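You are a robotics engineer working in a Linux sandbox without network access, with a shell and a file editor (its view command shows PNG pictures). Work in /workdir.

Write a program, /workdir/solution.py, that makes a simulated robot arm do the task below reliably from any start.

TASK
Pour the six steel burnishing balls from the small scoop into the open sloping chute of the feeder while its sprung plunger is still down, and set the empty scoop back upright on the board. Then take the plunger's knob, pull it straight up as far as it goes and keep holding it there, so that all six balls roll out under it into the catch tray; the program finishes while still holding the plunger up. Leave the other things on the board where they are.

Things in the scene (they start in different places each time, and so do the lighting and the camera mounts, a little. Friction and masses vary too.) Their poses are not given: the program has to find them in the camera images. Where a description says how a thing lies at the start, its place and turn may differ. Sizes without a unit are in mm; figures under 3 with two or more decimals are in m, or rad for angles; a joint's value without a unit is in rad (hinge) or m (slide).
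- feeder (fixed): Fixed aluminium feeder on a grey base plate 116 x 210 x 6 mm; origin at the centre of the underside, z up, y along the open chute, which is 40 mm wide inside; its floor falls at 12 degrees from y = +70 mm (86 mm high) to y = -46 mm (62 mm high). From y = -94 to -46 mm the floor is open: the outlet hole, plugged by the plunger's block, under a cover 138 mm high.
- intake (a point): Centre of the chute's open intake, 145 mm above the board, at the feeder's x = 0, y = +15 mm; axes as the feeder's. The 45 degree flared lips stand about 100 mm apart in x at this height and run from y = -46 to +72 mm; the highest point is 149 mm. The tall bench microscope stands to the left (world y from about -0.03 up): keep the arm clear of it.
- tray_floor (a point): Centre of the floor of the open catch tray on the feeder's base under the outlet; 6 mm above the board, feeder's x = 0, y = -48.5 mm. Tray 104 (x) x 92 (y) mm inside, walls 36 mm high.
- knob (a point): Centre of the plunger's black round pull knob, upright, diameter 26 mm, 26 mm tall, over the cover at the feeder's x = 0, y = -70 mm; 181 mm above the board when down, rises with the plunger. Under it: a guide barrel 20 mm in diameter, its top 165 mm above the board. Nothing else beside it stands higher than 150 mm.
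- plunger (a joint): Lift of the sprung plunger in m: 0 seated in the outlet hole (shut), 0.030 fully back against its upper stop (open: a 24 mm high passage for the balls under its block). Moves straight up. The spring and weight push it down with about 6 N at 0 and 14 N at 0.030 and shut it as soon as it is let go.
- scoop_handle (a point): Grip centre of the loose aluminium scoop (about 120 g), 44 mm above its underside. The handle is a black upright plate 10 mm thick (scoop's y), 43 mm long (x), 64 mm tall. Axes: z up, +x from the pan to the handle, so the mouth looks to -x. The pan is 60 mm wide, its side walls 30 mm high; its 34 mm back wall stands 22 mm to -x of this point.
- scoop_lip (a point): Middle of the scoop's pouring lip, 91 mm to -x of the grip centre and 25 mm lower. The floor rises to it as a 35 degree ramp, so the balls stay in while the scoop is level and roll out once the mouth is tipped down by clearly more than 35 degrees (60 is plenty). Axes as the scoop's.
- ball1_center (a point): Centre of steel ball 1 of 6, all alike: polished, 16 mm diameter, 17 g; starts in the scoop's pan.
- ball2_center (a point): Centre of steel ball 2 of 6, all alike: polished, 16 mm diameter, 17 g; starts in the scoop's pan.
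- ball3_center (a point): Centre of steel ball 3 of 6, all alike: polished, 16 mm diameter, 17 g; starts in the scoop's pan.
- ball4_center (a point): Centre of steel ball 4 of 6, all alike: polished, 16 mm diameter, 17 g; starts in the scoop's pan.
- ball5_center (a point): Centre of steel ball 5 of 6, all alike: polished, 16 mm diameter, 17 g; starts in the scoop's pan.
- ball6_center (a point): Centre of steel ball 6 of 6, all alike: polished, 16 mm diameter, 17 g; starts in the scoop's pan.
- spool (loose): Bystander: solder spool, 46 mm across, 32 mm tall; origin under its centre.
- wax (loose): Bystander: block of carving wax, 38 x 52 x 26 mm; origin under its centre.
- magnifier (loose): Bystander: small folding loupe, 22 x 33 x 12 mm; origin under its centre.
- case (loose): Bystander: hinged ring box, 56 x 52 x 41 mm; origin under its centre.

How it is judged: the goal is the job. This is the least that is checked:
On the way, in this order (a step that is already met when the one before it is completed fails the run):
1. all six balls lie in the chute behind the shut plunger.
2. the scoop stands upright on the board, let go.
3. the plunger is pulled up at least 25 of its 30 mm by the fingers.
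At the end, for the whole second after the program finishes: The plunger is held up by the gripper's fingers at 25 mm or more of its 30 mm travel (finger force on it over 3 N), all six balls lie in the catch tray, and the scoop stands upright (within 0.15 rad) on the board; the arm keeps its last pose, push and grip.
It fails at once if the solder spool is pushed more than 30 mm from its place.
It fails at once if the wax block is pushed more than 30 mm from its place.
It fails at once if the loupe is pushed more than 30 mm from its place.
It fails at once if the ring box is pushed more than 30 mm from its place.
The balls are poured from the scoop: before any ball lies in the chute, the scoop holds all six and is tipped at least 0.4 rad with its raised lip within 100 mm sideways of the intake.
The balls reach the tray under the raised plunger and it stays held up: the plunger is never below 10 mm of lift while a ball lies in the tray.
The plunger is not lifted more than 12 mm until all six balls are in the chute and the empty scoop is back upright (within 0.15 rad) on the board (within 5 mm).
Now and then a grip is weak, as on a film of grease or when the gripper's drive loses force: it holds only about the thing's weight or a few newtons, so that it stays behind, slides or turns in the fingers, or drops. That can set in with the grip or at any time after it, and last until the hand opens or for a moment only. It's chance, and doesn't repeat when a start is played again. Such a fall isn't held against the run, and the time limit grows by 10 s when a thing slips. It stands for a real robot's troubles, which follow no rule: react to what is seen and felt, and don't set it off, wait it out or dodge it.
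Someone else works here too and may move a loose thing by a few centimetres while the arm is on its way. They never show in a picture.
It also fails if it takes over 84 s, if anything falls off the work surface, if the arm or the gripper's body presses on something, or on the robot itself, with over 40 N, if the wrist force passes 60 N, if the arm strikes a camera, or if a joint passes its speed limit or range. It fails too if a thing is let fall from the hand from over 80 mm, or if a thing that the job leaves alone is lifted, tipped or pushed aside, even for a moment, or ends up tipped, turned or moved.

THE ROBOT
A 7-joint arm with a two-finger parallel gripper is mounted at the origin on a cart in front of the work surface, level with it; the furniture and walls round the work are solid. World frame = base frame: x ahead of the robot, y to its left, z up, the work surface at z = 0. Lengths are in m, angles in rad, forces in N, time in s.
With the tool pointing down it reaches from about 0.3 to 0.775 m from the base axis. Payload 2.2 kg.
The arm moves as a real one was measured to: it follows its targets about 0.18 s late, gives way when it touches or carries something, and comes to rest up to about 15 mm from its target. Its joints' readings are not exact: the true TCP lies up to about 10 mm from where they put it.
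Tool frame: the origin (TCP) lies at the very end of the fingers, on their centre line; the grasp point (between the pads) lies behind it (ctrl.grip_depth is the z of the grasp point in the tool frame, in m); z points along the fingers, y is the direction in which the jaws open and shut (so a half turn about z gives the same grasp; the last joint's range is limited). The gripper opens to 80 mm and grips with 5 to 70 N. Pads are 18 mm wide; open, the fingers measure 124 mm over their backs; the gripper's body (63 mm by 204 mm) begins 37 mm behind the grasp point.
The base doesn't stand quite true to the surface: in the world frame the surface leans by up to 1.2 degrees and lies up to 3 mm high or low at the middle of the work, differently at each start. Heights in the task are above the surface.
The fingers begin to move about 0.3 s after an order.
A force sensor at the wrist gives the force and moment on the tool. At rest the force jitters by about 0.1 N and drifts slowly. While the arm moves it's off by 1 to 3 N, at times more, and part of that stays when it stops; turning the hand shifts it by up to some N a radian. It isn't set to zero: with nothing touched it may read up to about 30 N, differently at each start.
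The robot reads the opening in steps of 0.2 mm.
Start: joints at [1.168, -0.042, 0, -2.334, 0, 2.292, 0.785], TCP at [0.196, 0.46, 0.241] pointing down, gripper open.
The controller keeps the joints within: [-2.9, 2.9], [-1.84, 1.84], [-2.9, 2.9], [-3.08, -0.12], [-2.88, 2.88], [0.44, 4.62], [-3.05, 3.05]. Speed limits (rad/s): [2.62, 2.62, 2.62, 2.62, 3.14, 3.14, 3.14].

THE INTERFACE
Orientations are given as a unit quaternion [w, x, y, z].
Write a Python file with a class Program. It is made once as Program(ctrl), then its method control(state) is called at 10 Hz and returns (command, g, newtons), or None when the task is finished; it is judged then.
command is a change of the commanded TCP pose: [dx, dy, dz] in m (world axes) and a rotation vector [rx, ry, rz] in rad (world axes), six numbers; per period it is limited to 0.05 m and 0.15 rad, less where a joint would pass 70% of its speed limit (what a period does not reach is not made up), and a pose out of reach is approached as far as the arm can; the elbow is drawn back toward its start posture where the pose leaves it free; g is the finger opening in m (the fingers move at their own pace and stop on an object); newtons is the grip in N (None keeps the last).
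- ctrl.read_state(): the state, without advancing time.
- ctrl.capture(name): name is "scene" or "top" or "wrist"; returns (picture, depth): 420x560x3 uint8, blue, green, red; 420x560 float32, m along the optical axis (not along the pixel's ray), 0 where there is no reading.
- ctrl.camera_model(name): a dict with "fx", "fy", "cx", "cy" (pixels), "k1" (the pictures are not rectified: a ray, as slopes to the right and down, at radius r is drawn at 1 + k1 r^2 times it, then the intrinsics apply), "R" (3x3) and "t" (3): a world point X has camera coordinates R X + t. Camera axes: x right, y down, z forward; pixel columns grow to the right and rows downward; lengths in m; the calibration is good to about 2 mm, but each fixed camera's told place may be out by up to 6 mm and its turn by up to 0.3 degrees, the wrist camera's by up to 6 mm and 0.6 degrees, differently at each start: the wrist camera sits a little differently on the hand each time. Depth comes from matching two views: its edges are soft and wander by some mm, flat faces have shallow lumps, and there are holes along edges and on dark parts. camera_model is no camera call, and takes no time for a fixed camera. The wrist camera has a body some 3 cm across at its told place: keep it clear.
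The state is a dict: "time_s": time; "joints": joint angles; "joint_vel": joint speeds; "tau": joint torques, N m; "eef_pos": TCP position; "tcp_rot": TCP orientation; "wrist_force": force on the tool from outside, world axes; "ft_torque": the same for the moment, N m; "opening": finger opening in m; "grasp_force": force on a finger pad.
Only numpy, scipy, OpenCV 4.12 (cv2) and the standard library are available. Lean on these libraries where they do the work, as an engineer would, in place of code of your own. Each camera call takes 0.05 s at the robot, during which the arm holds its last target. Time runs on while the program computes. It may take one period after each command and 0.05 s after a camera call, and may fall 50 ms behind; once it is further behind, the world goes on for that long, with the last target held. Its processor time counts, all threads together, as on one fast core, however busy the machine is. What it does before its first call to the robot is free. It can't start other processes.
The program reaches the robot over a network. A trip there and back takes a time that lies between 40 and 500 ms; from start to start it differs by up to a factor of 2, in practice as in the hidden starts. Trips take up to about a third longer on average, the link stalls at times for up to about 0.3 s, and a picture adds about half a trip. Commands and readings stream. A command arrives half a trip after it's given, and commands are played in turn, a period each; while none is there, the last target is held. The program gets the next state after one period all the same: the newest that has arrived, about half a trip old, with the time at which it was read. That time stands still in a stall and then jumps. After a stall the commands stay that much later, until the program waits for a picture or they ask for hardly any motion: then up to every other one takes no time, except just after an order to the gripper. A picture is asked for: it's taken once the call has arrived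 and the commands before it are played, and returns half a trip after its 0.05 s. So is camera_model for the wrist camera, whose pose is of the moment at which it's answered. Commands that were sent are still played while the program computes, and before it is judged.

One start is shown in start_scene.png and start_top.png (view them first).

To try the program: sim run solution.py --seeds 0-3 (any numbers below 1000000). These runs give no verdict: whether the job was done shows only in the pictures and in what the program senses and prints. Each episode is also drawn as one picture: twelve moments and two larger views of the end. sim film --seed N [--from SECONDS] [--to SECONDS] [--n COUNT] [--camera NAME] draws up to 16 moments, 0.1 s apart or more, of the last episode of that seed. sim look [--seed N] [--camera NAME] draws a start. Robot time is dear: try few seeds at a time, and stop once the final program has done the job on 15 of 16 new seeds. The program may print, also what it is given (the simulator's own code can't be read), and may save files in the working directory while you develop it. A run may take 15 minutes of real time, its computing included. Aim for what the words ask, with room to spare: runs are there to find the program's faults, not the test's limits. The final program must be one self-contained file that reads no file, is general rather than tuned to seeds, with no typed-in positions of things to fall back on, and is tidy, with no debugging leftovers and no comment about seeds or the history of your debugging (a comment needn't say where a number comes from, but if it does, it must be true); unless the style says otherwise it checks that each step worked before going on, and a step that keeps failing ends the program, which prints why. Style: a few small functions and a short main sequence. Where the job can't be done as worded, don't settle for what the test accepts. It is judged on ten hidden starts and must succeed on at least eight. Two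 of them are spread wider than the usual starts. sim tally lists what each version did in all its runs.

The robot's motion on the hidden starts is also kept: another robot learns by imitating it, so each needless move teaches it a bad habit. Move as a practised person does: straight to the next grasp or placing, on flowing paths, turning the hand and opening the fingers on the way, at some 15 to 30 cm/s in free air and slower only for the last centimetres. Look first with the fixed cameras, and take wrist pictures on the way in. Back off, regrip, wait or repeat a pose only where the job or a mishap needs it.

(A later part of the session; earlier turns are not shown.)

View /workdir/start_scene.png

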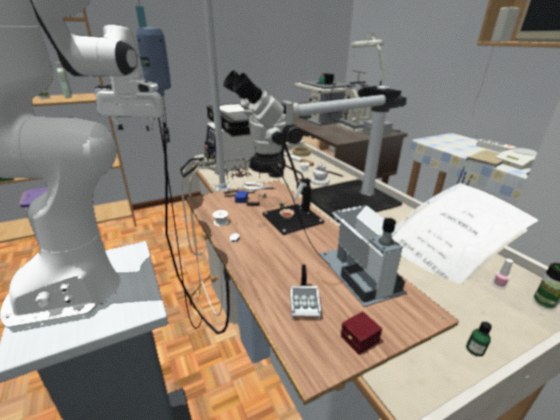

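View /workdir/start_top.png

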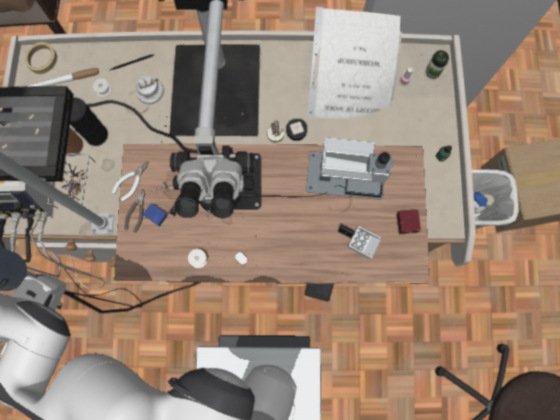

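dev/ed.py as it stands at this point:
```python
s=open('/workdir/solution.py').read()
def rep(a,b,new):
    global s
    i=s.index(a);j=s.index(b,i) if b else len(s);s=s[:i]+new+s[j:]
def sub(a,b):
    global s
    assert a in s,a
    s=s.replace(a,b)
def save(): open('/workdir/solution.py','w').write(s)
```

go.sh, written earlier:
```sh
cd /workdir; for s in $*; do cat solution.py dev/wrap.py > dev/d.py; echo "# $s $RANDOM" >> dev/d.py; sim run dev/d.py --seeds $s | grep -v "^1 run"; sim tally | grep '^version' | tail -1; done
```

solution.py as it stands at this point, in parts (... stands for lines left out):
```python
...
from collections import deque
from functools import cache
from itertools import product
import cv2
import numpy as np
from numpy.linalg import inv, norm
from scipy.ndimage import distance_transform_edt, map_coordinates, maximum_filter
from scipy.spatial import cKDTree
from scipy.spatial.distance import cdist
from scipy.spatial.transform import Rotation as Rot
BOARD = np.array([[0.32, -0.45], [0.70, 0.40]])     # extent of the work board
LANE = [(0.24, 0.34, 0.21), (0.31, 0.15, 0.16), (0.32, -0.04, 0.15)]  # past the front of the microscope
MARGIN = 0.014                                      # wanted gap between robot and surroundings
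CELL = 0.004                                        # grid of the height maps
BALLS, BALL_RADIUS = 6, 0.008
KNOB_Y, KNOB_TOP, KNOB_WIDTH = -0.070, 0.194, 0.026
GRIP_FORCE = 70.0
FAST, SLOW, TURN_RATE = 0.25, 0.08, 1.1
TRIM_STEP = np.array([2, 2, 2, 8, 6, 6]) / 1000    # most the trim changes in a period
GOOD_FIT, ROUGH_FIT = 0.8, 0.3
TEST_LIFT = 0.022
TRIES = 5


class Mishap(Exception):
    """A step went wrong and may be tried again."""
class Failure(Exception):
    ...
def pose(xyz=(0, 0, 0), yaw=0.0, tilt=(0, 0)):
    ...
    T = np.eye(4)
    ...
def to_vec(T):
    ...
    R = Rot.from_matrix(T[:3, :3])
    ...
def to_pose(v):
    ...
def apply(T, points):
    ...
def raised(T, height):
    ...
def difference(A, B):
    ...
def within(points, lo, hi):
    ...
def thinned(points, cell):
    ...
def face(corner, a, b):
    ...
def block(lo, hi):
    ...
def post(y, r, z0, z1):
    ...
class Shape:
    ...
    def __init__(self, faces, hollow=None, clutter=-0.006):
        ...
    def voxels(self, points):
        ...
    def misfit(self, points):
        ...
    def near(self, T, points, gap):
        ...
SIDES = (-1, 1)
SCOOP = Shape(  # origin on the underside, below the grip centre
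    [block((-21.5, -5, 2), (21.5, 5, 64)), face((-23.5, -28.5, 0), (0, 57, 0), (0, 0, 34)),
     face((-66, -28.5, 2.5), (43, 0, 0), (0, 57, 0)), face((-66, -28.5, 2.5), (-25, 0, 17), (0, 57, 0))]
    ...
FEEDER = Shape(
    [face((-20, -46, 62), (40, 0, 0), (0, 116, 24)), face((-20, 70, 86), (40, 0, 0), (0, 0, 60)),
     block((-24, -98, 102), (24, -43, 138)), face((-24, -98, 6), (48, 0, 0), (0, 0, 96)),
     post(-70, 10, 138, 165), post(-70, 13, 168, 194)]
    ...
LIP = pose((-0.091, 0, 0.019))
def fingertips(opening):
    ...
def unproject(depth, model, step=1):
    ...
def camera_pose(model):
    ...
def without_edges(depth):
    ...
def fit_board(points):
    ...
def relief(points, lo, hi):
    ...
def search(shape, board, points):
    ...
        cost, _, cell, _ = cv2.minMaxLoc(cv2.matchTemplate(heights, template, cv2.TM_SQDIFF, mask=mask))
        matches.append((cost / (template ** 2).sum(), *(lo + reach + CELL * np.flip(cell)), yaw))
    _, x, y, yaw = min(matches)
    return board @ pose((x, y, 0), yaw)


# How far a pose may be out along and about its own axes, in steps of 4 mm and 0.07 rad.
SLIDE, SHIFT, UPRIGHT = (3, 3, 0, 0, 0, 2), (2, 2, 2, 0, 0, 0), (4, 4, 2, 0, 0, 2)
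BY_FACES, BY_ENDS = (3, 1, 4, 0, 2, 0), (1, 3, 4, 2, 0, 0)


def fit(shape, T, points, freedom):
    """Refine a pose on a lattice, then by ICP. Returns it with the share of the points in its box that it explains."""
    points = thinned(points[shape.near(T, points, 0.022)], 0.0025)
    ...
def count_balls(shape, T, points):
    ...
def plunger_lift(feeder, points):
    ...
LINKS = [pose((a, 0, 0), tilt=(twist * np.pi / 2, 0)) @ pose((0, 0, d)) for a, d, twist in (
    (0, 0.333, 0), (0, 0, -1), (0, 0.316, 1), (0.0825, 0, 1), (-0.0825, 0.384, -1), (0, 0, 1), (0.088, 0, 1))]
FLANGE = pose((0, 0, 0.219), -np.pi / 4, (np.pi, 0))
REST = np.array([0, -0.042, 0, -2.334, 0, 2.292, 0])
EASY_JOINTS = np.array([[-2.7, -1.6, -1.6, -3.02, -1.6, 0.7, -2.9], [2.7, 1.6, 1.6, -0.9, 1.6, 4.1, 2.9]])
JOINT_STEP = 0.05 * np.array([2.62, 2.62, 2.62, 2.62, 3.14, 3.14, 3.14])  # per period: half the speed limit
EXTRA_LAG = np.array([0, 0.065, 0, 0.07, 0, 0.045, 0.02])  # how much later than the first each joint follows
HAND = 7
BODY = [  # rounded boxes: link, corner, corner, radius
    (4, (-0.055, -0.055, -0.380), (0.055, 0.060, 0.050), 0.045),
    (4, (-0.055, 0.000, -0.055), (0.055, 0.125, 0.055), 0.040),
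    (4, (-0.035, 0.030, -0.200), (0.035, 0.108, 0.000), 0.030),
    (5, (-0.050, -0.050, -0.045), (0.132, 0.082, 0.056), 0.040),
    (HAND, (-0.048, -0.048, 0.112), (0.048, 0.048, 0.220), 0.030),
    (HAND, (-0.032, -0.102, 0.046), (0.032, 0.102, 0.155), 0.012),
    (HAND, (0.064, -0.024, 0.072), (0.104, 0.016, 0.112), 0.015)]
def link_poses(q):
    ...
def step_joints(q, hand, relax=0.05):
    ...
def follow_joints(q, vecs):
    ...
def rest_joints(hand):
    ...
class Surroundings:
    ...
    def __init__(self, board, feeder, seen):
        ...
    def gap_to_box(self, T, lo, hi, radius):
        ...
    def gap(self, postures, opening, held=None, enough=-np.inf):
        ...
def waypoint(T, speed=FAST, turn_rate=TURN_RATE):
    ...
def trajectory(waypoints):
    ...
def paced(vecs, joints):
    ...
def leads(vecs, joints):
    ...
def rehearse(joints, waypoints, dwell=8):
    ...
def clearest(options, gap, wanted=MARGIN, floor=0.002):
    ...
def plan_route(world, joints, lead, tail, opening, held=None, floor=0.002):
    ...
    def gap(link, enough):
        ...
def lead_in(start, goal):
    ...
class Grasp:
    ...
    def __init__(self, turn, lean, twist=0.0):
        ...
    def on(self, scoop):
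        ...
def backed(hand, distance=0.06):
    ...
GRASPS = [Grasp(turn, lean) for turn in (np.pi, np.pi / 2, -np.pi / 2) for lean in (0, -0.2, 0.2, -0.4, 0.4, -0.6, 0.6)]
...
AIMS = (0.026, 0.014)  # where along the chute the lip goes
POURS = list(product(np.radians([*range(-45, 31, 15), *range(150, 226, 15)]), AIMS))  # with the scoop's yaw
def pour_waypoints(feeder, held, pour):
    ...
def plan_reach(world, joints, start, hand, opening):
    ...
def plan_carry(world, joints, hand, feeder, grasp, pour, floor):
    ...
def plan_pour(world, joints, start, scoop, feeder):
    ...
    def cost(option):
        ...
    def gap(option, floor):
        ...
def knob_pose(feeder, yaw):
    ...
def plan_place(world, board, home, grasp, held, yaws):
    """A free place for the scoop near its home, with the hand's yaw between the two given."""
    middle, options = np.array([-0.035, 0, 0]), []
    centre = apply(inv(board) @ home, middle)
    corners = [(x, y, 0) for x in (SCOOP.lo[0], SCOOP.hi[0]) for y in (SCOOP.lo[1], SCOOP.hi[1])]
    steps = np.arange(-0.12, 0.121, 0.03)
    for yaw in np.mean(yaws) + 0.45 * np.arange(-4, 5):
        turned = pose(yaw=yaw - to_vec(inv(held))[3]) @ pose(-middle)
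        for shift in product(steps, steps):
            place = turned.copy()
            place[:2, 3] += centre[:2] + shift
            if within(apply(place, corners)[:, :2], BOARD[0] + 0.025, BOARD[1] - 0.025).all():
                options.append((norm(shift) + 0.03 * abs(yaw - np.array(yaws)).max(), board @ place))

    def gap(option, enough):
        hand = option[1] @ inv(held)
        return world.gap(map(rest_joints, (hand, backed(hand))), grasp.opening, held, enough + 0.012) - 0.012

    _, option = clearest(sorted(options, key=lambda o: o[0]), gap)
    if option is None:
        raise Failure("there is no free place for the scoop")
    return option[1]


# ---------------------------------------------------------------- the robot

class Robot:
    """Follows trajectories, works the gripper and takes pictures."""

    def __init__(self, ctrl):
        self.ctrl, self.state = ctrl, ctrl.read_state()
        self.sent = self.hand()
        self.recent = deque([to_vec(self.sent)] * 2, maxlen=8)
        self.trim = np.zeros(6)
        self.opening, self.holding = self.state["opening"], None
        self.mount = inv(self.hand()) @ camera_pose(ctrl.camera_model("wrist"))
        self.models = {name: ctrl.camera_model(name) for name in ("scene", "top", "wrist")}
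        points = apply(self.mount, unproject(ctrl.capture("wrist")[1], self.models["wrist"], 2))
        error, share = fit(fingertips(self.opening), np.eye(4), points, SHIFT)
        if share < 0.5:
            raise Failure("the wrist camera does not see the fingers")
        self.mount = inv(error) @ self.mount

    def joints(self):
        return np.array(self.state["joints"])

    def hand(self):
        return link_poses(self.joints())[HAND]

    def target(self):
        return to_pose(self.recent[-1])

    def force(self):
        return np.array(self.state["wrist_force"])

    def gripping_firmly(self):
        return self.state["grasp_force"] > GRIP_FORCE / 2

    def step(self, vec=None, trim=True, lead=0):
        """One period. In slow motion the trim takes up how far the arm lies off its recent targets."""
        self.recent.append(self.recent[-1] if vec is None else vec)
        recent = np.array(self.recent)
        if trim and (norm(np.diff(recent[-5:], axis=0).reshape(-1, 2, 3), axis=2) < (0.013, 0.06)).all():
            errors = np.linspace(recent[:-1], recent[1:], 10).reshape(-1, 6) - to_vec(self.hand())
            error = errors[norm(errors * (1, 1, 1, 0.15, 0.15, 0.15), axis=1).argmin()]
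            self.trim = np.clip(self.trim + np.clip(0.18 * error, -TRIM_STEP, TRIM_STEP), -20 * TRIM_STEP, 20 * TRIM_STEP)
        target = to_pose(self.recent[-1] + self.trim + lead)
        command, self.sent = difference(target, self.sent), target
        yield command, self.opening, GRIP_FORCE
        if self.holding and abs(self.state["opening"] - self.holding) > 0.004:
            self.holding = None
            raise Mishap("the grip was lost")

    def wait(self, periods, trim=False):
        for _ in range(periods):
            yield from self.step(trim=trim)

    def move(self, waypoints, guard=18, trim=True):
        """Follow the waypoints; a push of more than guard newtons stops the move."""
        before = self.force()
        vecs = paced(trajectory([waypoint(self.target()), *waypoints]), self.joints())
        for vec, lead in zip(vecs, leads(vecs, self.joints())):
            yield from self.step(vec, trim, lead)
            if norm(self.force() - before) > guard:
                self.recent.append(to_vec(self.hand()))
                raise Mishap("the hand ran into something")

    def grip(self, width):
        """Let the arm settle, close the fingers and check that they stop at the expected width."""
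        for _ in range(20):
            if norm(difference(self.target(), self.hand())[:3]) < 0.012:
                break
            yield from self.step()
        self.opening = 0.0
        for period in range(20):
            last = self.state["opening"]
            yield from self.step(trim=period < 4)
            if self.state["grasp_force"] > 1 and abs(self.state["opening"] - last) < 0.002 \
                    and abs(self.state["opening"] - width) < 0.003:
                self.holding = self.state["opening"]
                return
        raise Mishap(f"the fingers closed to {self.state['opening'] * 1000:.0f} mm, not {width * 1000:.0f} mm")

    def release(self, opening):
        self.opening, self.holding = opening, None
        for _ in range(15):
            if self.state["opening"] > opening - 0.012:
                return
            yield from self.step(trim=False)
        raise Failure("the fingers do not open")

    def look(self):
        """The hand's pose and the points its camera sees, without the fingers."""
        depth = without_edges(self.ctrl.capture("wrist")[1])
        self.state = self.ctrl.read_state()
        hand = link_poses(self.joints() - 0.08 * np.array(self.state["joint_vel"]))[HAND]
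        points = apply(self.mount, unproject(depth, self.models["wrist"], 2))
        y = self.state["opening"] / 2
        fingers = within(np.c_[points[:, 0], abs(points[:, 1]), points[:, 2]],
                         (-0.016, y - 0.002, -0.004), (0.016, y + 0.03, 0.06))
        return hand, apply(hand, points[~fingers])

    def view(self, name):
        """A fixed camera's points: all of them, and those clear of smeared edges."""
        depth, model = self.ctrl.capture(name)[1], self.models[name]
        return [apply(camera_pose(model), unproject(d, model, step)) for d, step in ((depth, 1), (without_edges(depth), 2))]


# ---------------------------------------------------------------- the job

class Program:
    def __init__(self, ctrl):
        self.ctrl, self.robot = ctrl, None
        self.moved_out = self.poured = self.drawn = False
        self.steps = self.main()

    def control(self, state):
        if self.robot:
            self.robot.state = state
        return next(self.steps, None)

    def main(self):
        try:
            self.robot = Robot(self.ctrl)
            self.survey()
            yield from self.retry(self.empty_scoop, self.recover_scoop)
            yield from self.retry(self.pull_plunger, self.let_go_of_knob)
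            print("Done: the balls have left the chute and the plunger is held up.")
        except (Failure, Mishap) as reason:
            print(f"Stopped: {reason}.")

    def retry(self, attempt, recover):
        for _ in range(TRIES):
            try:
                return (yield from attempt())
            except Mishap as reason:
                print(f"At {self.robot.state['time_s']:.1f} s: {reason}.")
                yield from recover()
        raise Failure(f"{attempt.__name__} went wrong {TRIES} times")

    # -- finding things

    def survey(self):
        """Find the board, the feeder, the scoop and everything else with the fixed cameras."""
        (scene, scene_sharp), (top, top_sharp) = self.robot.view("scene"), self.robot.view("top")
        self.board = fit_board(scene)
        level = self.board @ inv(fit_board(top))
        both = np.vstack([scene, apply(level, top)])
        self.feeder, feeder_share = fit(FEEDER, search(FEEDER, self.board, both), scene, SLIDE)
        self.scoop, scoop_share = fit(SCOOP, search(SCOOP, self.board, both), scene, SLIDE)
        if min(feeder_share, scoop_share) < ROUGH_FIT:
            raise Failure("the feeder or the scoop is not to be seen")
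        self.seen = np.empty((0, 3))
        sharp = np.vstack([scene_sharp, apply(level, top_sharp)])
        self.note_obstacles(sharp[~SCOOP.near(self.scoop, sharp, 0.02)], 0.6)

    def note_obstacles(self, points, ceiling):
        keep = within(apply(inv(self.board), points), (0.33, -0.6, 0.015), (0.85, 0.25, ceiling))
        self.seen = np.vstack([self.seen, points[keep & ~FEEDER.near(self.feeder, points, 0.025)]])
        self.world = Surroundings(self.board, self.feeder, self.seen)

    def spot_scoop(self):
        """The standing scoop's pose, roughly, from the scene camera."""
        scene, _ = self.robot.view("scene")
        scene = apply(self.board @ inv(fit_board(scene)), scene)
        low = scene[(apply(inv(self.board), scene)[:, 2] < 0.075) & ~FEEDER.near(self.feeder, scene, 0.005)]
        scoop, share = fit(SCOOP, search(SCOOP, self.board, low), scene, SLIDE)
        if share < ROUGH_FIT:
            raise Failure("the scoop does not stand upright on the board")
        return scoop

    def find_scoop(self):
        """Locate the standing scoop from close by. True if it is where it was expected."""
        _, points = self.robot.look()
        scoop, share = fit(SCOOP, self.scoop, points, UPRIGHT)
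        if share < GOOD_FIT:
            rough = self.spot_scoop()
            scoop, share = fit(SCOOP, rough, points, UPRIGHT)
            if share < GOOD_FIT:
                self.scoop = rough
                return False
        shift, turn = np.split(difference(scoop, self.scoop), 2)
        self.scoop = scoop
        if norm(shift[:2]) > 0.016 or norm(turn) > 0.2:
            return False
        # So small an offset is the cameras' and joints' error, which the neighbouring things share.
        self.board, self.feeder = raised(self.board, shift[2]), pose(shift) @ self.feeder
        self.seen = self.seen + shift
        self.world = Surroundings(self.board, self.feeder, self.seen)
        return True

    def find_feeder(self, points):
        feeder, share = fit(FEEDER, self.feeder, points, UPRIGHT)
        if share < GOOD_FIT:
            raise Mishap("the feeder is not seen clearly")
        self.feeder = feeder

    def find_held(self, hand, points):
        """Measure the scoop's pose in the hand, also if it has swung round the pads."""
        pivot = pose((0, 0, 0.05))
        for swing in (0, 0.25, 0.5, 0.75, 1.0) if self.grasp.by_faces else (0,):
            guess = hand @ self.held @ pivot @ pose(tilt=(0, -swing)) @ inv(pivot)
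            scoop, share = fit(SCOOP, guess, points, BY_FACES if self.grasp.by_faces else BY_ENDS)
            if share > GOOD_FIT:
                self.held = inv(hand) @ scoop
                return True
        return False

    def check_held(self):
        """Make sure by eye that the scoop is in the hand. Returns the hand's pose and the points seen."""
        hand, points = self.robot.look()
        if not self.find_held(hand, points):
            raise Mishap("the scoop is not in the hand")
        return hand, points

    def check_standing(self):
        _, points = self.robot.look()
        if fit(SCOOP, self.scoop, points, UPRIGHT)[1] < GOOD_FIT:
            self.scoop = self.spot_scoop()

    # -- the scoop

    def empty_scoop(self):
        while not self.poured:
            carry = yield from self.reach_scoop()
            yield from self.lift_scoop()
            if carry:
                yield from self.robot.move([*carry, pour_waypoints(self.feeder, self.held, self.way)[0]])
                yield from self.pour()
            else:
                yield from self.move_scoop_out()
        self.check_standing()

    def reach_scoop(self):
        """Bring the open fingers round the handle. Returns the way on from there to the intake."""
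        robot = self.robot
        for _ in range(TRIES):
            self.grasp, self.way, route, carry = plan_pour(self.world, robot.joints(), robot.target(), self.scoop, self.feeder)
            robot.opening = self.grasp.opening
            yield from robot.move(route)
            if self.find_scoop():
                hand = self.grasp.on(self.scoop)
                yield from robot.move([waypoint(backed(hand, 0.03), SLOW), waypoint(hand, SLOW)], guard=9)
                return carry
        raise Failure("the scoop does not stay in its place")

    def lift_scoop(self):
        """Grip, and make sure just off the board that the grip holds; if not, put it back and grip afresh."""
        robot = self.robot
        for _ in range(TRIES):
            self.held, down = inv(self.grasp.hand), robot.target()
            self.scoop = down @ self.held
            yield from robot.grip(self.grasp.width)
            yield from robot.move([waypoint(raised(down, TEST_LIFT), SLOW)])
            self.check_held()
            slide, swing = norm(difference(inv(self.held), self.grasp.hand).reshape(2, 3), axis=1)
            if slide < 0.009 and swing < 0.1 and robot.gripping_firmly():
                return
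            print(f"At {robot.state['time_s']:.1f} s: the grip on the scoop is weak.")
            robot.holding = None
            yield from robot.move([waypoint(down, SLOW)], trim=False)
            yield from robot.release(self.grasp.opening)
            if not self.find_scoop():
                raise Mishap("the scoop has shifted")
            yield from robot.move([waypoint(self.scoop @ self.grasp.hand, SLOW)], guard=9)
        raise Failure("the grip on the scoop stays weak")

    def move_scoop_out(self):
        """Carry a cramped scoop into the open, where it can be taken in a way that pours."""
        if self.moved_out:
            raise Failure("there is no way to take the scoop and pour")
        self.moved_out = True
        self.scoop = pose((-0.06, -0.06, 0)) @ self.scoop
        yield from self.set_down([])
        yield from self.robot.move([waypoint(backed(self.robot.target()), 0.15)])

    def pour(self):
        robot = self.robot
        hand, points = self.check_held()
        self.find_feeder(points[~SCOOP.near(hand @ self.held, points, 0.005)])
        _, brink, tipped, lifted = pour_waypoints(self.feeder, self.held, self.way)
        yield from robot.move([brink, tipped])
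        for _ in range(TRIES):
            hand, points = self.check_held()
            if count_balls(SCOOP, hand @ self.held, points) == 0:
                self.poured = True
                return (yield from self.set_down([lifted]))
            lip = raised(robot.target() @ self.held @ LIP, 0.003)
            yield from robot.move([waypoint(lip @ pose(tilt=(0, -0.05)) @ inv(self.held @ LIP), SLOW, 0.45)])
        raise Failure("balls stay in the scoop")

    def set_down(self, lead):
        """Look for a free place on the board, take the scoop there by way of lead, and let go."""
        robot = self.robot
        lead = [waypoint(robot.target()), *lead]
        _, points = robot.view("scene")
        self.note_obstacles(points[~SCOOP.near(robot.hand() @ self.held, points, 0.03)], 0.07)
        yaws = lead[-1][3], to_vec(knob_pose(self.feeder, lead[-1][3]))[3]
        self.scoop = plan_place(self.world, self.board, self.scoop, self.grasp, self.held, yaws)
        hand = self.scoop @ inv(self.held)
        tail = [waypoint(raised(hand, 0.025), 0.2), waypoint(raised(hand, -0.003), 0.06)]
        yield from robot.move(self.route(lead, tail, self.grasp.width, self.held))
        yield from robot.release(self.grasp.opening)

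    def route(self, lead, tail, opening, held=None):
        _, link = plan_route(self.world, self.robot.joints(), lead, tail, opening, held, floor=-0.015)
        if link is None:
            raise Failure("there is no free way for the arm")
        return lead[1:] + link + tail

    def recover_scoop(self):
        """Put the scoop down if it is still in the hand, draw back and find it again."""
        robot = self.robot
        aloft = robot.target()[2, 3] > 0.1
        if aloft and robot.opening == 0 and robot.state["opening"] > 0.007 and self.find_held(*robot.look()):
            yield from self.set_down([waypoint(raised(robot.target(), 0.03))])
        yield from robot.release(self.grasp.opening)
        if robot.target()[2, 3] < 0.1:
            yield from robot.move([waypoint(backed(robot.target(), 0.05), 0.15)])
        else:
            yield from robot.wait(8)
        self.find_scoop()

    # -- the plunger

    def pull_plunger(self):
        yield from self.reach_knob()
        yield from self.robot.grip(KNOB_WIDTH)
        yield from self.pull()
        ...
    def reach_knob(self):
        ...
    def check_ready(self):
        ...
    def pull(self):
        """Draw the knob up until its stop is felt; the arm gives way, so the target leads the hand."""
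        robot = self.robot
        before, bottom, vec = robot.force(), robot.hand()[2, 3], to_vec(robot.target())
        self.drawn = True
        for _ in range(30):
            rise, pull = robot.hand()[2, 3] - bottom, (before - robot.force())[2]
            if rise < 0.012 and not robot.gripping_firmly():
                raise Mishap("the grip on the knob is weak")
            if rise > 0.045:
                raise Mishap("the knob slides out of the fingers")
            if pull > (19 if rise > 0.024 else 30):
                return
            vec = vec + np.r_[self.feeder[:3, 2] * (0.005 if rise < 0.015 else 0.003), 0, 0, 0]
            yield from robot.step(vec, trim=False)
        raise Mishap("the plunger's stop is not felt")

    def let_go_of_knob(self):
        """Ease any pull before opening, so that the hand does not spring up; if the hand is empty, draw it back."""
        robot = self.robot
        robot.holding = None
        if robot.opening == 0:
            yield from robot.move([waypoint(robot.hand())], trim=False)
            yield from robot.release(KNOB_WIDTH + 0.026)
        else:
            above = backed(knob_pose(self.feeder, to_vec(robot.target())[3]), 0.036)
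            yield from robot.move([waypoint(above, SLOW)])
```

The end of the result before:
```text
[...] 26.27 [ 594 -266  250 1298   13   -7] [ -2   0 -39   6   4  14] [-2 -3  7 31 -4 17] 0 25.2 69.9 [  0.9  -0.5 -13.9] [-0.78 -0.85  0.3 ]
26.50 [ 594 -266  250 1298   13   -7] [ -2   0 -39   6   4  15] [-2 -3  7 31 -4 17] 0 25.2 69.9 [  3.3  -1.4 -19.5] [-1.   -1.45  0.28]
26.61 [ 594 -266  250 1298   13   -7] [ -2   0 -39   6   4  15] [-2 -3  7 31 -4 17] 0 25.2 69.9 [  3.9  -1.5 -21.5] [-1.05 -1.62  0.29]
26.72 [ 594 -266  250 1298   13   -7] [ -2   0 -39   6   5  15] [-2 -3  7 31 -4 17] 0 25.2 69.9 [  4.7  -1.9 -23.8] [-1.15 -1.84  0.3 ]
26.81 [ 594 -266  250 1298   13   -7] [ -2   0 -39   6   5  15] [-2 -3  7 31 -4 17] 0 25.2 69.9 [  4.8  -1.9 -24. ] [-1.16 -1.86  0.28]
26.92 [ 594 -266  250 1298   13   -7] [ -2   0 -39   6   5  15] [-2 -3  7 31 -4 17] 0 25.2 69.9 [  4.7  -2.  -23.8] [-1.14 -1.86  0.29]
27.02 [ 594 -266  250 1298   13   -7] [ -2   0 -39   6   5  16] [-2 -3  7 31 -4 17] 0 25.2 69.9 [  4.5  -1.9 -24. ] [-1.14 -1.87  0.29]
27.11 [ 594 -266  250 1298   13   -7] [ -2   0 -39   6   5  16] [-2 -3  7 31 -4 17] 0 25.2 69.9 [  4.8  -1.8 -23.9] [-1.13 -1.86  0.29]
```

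```bash
cd /workdir && export OMP_NUM_THREADS=1 OPENBLAS_NUM_THREADS=1 && cat > dev/e16.py <<'E'
from ed import *
sub("GOOD_FIT, ROUGH_FIT = 0.8, 0.3","GOOD_FIT, ROUGH_FIT = 0.76, 0.3")
sub("SLIDE, SHIFT, UPRIGHT = (3, 3, 0, 0, 0, 2), (2, 2, 2, 0, 0, 0), (4, 4, 2, 0, 0, 2)","SLIDE, SHIFT, UPRIGHT, ASTRAY = (4, 4, 0, 0, 0, 3), (2, 2, 2, 0, 0, 0), (4, 4, 2, 0, 0, 2), (9, 9, 3, 0, 0, 1)")
sub('''        if self.holding and abs(self.state["opening"] - self.holding) > 0.004:
            self.holding = None
            raise Mishap("the grip was lost")''','''        if self.holding and not self.grips(self.holding):
            self.holding = None
            raise Mishap("the grip gave way")''')
sub('''    def gripping_firmly(self):
        return self.state["grasp_force"] > GRIP_FORCE / 2''','''    def grips(self, width):
        return self.state["grasp_force"] > GRIP_FORCE / 2 and abs(self.state["opening"] - width) < 0.004''')
rep('''        for period in range(20):
            last''',"    def release",'''        for period in range(20):
            yield from self.step(trim=period < 4)
            if self.grips(width):
                self.holding = width
                return
        raise Mishap(f"the fingers closed to {self.state['opening'] * 1000:.0f} mm with {self.state['grasp_force']:.0f} N")

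''')
sub("check that they stop at the expected width.","check that they grip firmly at the expected width.")
sub("(-0.016, y - 0.002, -0.004)","(-0.016, y - (0.007 if self.opening else 0.002), -0.004)")
rep("    def spot_scoop","        shift, turn = np.split",'''    def seek_scoop(self, points, freedom):
        """Search the whole board for the standing scoop."""
        low = points[(apply(inv(self.board), points)[:, 2] < 0.075) & ~FEEDER.near(self.feeder, points, 0.005)]
        return fit(SCOOP, search(SCOOP, self.board, low), points, freedom)

    def find_scoop(self):
        """Locate the standing scoop, from close by if it is in view. True if it is where it was expected."""
        _, points = self.robot.look()
        scoop, share = fit(SCOOP, self.scoop, points, UPRIGHT)
        if share < GOOD_FIT:
            scoop, share = self.seek_scoop(points, UPRIGHT)
        if share < GOOD_FIT:
            scene, _ = self.robot.view("scene")
            self.scoop, share = self.seek_scoop(apply(self.board @ inv(fit_board(scene)), scene), SLIDE)
            if share < ROUGH_FIT:
                raise Failure("the scoop does not stand upright on the board")
            return False
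''')
sub("norm(shift[:2]) > 0.016 or norm(turn) > 0.2","norm(shift[:2]) > 0.022 or norm(turn) > 0.25")
rep("    def find_feeder","    def find_held",'''    def find_feeder(self, points):
        for freedom in (UPRIGHT, ASTRAY):
            feeder, share = fit(FEEDER, self.feeder, points, freedom)
            if share > GOOD_FIT:
                self.feeder = feeder
                return
        raise Mishap("the feeder is not seen clearly")

''')
rep("    def check_standing","    # -- the scoop","")
sub("        self.check_standing()\n","        self.find_scoop()\n")
sub("            yield from self.lift_scoop()\n","            yield from self.retry(self.lift_scoop, self.put_back)\n")
rep("    def lift_scoop","    def move_scoop_out",'''    def lift_scoop(self):
        """Grip, and make sure just off the board that the grip holds."""
        self.held, down = inv(self.grasp.hand), self.robot.target()
        self.scoop = down @ self.held
        yield from self.robot.grip(self.grasp.width)
        yield from self.robot.move([waypoint(raised(down, TEST_LIFT), SLOW)])
        self.check_held()
        slide, swing = norm(difference(inv(self.held), self.grasp.hand).reshape(2, 3), axis=1)
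        if slide > 0.009 or swing > 0.1:
            raise Mishap("the scoop has slipped in the fingers")

    def put_back(self):
        """Return the scoop to the board and bring the open fingers round its handle afresh."""
        robot = self.robot
        if self.find_held(*robot.look()):
            yield from robot.move([waypoint(self.scoop @ inv(self.held), SLOW)], trim=False)
        yield from robot.release(self.grasp.opening)
        if not self.find_scoop():
            raise Mishap("the scoop has shifted")
        yield from robot.move([waypoint(self.scoop @ self.grasp.hand, SLOW)], guard=9)

''')
sub('''                print(f"At {self.robot.state['time_s']:.1f} s: {reason}.")
''','''                print(f"At {self.robot.state['time_s']:.1f} s: {reason}.")
                self.robot.holding = None
''')
sub('''            self.holding = None
            raise Mishap("the grip gave way")''','''            raise Mishap("the grip gave way")''')
rep("    def recover_scoop","    # -- the plunger",'''    def recover_scoop(self):
        """Put the scoop down if it is still in the hand, draw back and find it again."""
        robot = self.robot
        if robot.opening == 0 and self.find_held(*robot.look()):
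            if not robot.grips(self.grasp.width):  # loose in the fingers, it will settle on the board
                self.held = inv(self.grasp.hand)
            yield from self.set_down([waypoint(raised(robot.target(), 0.03))])
        yield from robot.release(self.grasp.opening)
        if not self.poured and robot.target()[2, 3] < 0.08:
            yield from robot.move([waypoint(backed(robot.target(), 0.045), 0.15)])
        self.find_scoop()

''')
sub('''            if rise < 0.012 and not robot.gripping_firmly():
                raise Mishap("the grip on the knob is weak")
''','')
sub('''        robot.holding = None
        if robot.opening == 0:
            yield from robot.move([waypoint(robot.hand())], trim=False)''','''        if robot.opening == 0:
            yield from robot.move([waypoint(robot.hand())], guard=np.inf, trim=False)''')
save()
E
(cd dev; python3 e16.py); bash dev/go.sh 9 11 12 13 14
```

```text
seed 9: ran (14.16 s, 1.06 s of it while the program computed)
  peaks (forces smoothed over 0.04 s; joint_speed as a share of its limit): {'wrist_N': 3.72, 'joint_speed': 0.52}
  printed:
    0 __init__ fing 0.81 [ 1 -3  0  0  0  0]
    0.0 survey F 0.75 [-17   3   0   1   0  98]
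    0.0 survey S 0.66 [-14  -8   0   2   1 187]
    5.2 find_scoop S 0.90 [ 17   1   5  -1   0 -92]
    7.8 find_held S 1.00 [  2  -1  -6 -17 -48   0]
    9.8 find_held S 0.99 [ 0  0  0  0 -1  0]
    9.8 find_feeder F 0.95 [ 2 -6 -3  0  0 19]
    12.6 find_held S 1.00 [ 0  1  0 -1  5  0]
       balls 0
    Stopped: there is no free way for the arm.
    tag 4238 grasp [ 3.1 -0.2] (np.float64(3.141592653589793), 0.026) F [ 0.63 -0.24]
seed 9 drawn, picture: /workdir/pics/film_58_9.png
version 11, dev/d.py: 1 runs, on seeds 9; peak wrist force 4 N, highest fall 34 mm, largest shift of a thing to be left alone 0 mm
seed 11: ran (25.14 s, 1.1 s of it while the program computed)
  peaks (forces smoothed over 0.04 s; joint_speed as a share of its limit): {'wrist_N': 22.26, 'joint_speed': 0.47}
  printed:
    0 __init__ fing 0.78 [-4 -1 -2  0  0  0]
    0.0 survey F 0.75 [-8  2  0  0  0  0]
    0.0 survey S 0.83 [  2  -3   0  -1   2 186]
    5.6 find_scoop S 0.99 [ 12  -2   5   0   0 -23]
    8.1 find_held S 0.92 [ 1 -2 -2 -5  1  0]
    10.0 find_held S 0.90 [ 0  0  0 -2  3  0]
    10.0 find_feeder F 0.95 [ 5 -1  1  0  0 17]
    12.4 find_held S 0.98 [-1  0  0 -1  2  0]
       balls 0
    16.5 find_scoop S 0.81 [ 4 -3  0  0  0 18]
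    19.3 find_feeder F 0.87 [-8  0  0  0  0 17]
       balls 6
    23.7 find_feeder F 0.91 [0 0 1 0 0 5]
       lift 0.0295
       balls 0
    Done: the balls have left the chute and the plunger is held up.
    tag 6334 grasp [3.1 0. ] (np.float64(3.9269908169872414), 0.026) F [ 0.609 -0.265]
seed 11 drawn, picture: /workdir/pics/film_59_11.png
version 12, dev/d.py: 1 runs, on seeds 11; peak wrist force 22 N, highest fall 46 mm, largest shift of a thing to be left alone 0 mm
seed 12: ran (25.77 s, 1.62 s of it while the program computed)
  peaks (forces smoothed over 0.04 s; joint_speed as a share of its limit): {'wrist_N': 21.54, 'joint_speed': 0.58}
  printed:
    0 __init__ fing 0.80 [3 0 2 0 0 0]
    0.0 survey F 0.76 [-6  0  0 -2  1 86]
    0.0 survey S 0.79 [ -5   0   0  -2   1 113]
    6.2 find_scoop S 1.00 [  4  -6   4   0   0 -22]
    8.7 find_held S 1.00 [  2   0   1 -20   7  -1]
    11.1 find_held S 0.99 [ 0  0  0 -2  0 -1]
    11.1 find_feeder F 0.92 [ 9  3  0  0  0 16]
    13.7 find_held S 0.99 [0 0 0 2 0 3]
       balls 0
    17.9 find_scoop S 0.99 [ -4   1  -1   0   0 -20]
    20.1 find_feeder F 0.90 [ 1 -2  3  0  0 -4]
       balls 6
    24.4 find_feeder F 0.96 [1 1 1 0 0 2]
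       lift 0.0299
       balls 0
    Done: the balls have left the chute and the plunger is held up.
    tag 3232 grasp [ 1.6 -0.4] (np.float64(0.2617993877991494), 0.026) F [ 0.56  -0.144]
seed 12 drawn, picture: /workdir/pics/film_60_12.png
version 13, dev/d.py: 1 runs, on seeds 12; peak wrist force 22 N, highest fall 50 mm, largest shift of a thing to be left alone 0 mm
seed 13: ran (43.37 s, 5.81 s of it while the program computed)
  peaks (forces smoothed over 0.04 s; joint_speed as a share of its limit): {'wrist_N': 30.21, 'joint_speed': 0.51}
  printed:
    0 __init__ fing 0.82 [ 1 -3  2  0  0  0]
    0.0 survey F 0.78 [-11   0   0   1   0 103]
    0.0 survey S 0.55 [  -1   -9    0   -1    1 -146]
    9.3 find_scoop S 0.98 [ -3  -1   5   1  -1 187]
    11.8 find_held S 1.00 [  1   0  -7 -32  25   0]
    At 12.4 s: the grip gave way.
    12.5 find_held S 0.96 [  3   4  -3  90 -64   1]
    17.0 find_scoop S 0.92 [ 1 -2  1  0  0  4]
    19.6 find_scoop S 0.82 [-1  1  1  0  0  1]
    22.3 find_held S 0.99 [  4  -2 -10 -15 -38   0]
    At 22.3 s: the scoop has slipped in the fingers.
    22.4 find_held S 0.90 [ 0 -1  0 -1 -3  0]
    23.9 find_scoop S 0.90 [ -1   2   0   0   0 -15]
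    25.9 find_held S 0.91 [ -1  -2  -6 -26 -62   0]
    28.1 find_held S 0.88 [ 0  0  0 -2  3  0]
    28.1 find_feeder F 0.91 [17 -4 -2  0  0 27]
    30.7 find_held S 0.96 [ 0  0  0  1 -1  0]
       balls 0
    34.4 find_scoop S 0.88 [ 3 -3 -2  0  0 14]
    37.2 find_feeder F 0.89 [-5  0  1  0  0  1]
       balls 6
    42.0 find_feeder F 0.96 [ 0  0  2  0  0 -8]
       lift 0.0294
       balls 0
    Done: the balls have left the chute and the plunger is held up.
    tag 1969 grasp [3.1 0. ] (np.float64(3.9269908169872414), 0.014) F [ 0.626 -0.265]
seed 13 drawn, picture: /workdir/pics/film_61_13.png
version 14, dev/d.py: 1 runs, on seeds 13; peak wrist force 30 N, highest fall 53 mm, largest shift of a thing to be left alone 0 mm
seed 14: ran (24.48 s, 1.0 s of it while the program computed)
  peaks (forces smoothed over 0.04 s; joint_speed as a share of its limit): {'wrist_N': 20.9, 'joint_speed': 0.56}
  printed:
    0 __init__ fing 0.79 [-2 -2  0  0  0  0]
    0.0 survey F 0.72 [-8  3  0 -1  0 81]
    0.0 survey S 0.80 [   0    0    0    2   -1 -113]
    5.1 find_scoop S 0.99 [ 7 -6  3 -1  0 48]
    7.6 find_held S 0.99 [ -2  -2  -2 -18   5   0]
    9.5 find_held S 0.99 [0 0 0 1 0 0]
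    9.5 find_feeder F 0.94 [ 5  2  0  0  0 13]
    12.0 find_held S 0.99 [ 0  0  0  2  1 -2]
       balls 0
    15.8 find_scoop S 0.99 [ 0 -1  0  0  0  3]
    18.7 find_feeder F 0.90 [-3 -5  0  0  0 -1]
       balls 6
    23.1 find_feeder F 0.97 [0 0 2 0 0 1]
       lift 0.0298
       balls 0
    Done: the balls have left the chute and the plunger is held up.
    tag 5228 grasp [-1.6  0. ] (np.float64(3.4033920413889427), 0.026) F [ 0.604 -0.301]
seed 14 drawn, picture: /workdir/pics/film_62_14.png
version 15, dev/d.py: 1 runs, on seeds 14; peak wrist force 21 N, highest fall 38 mm, largest shift of a thing to be left alone 0 mm
```

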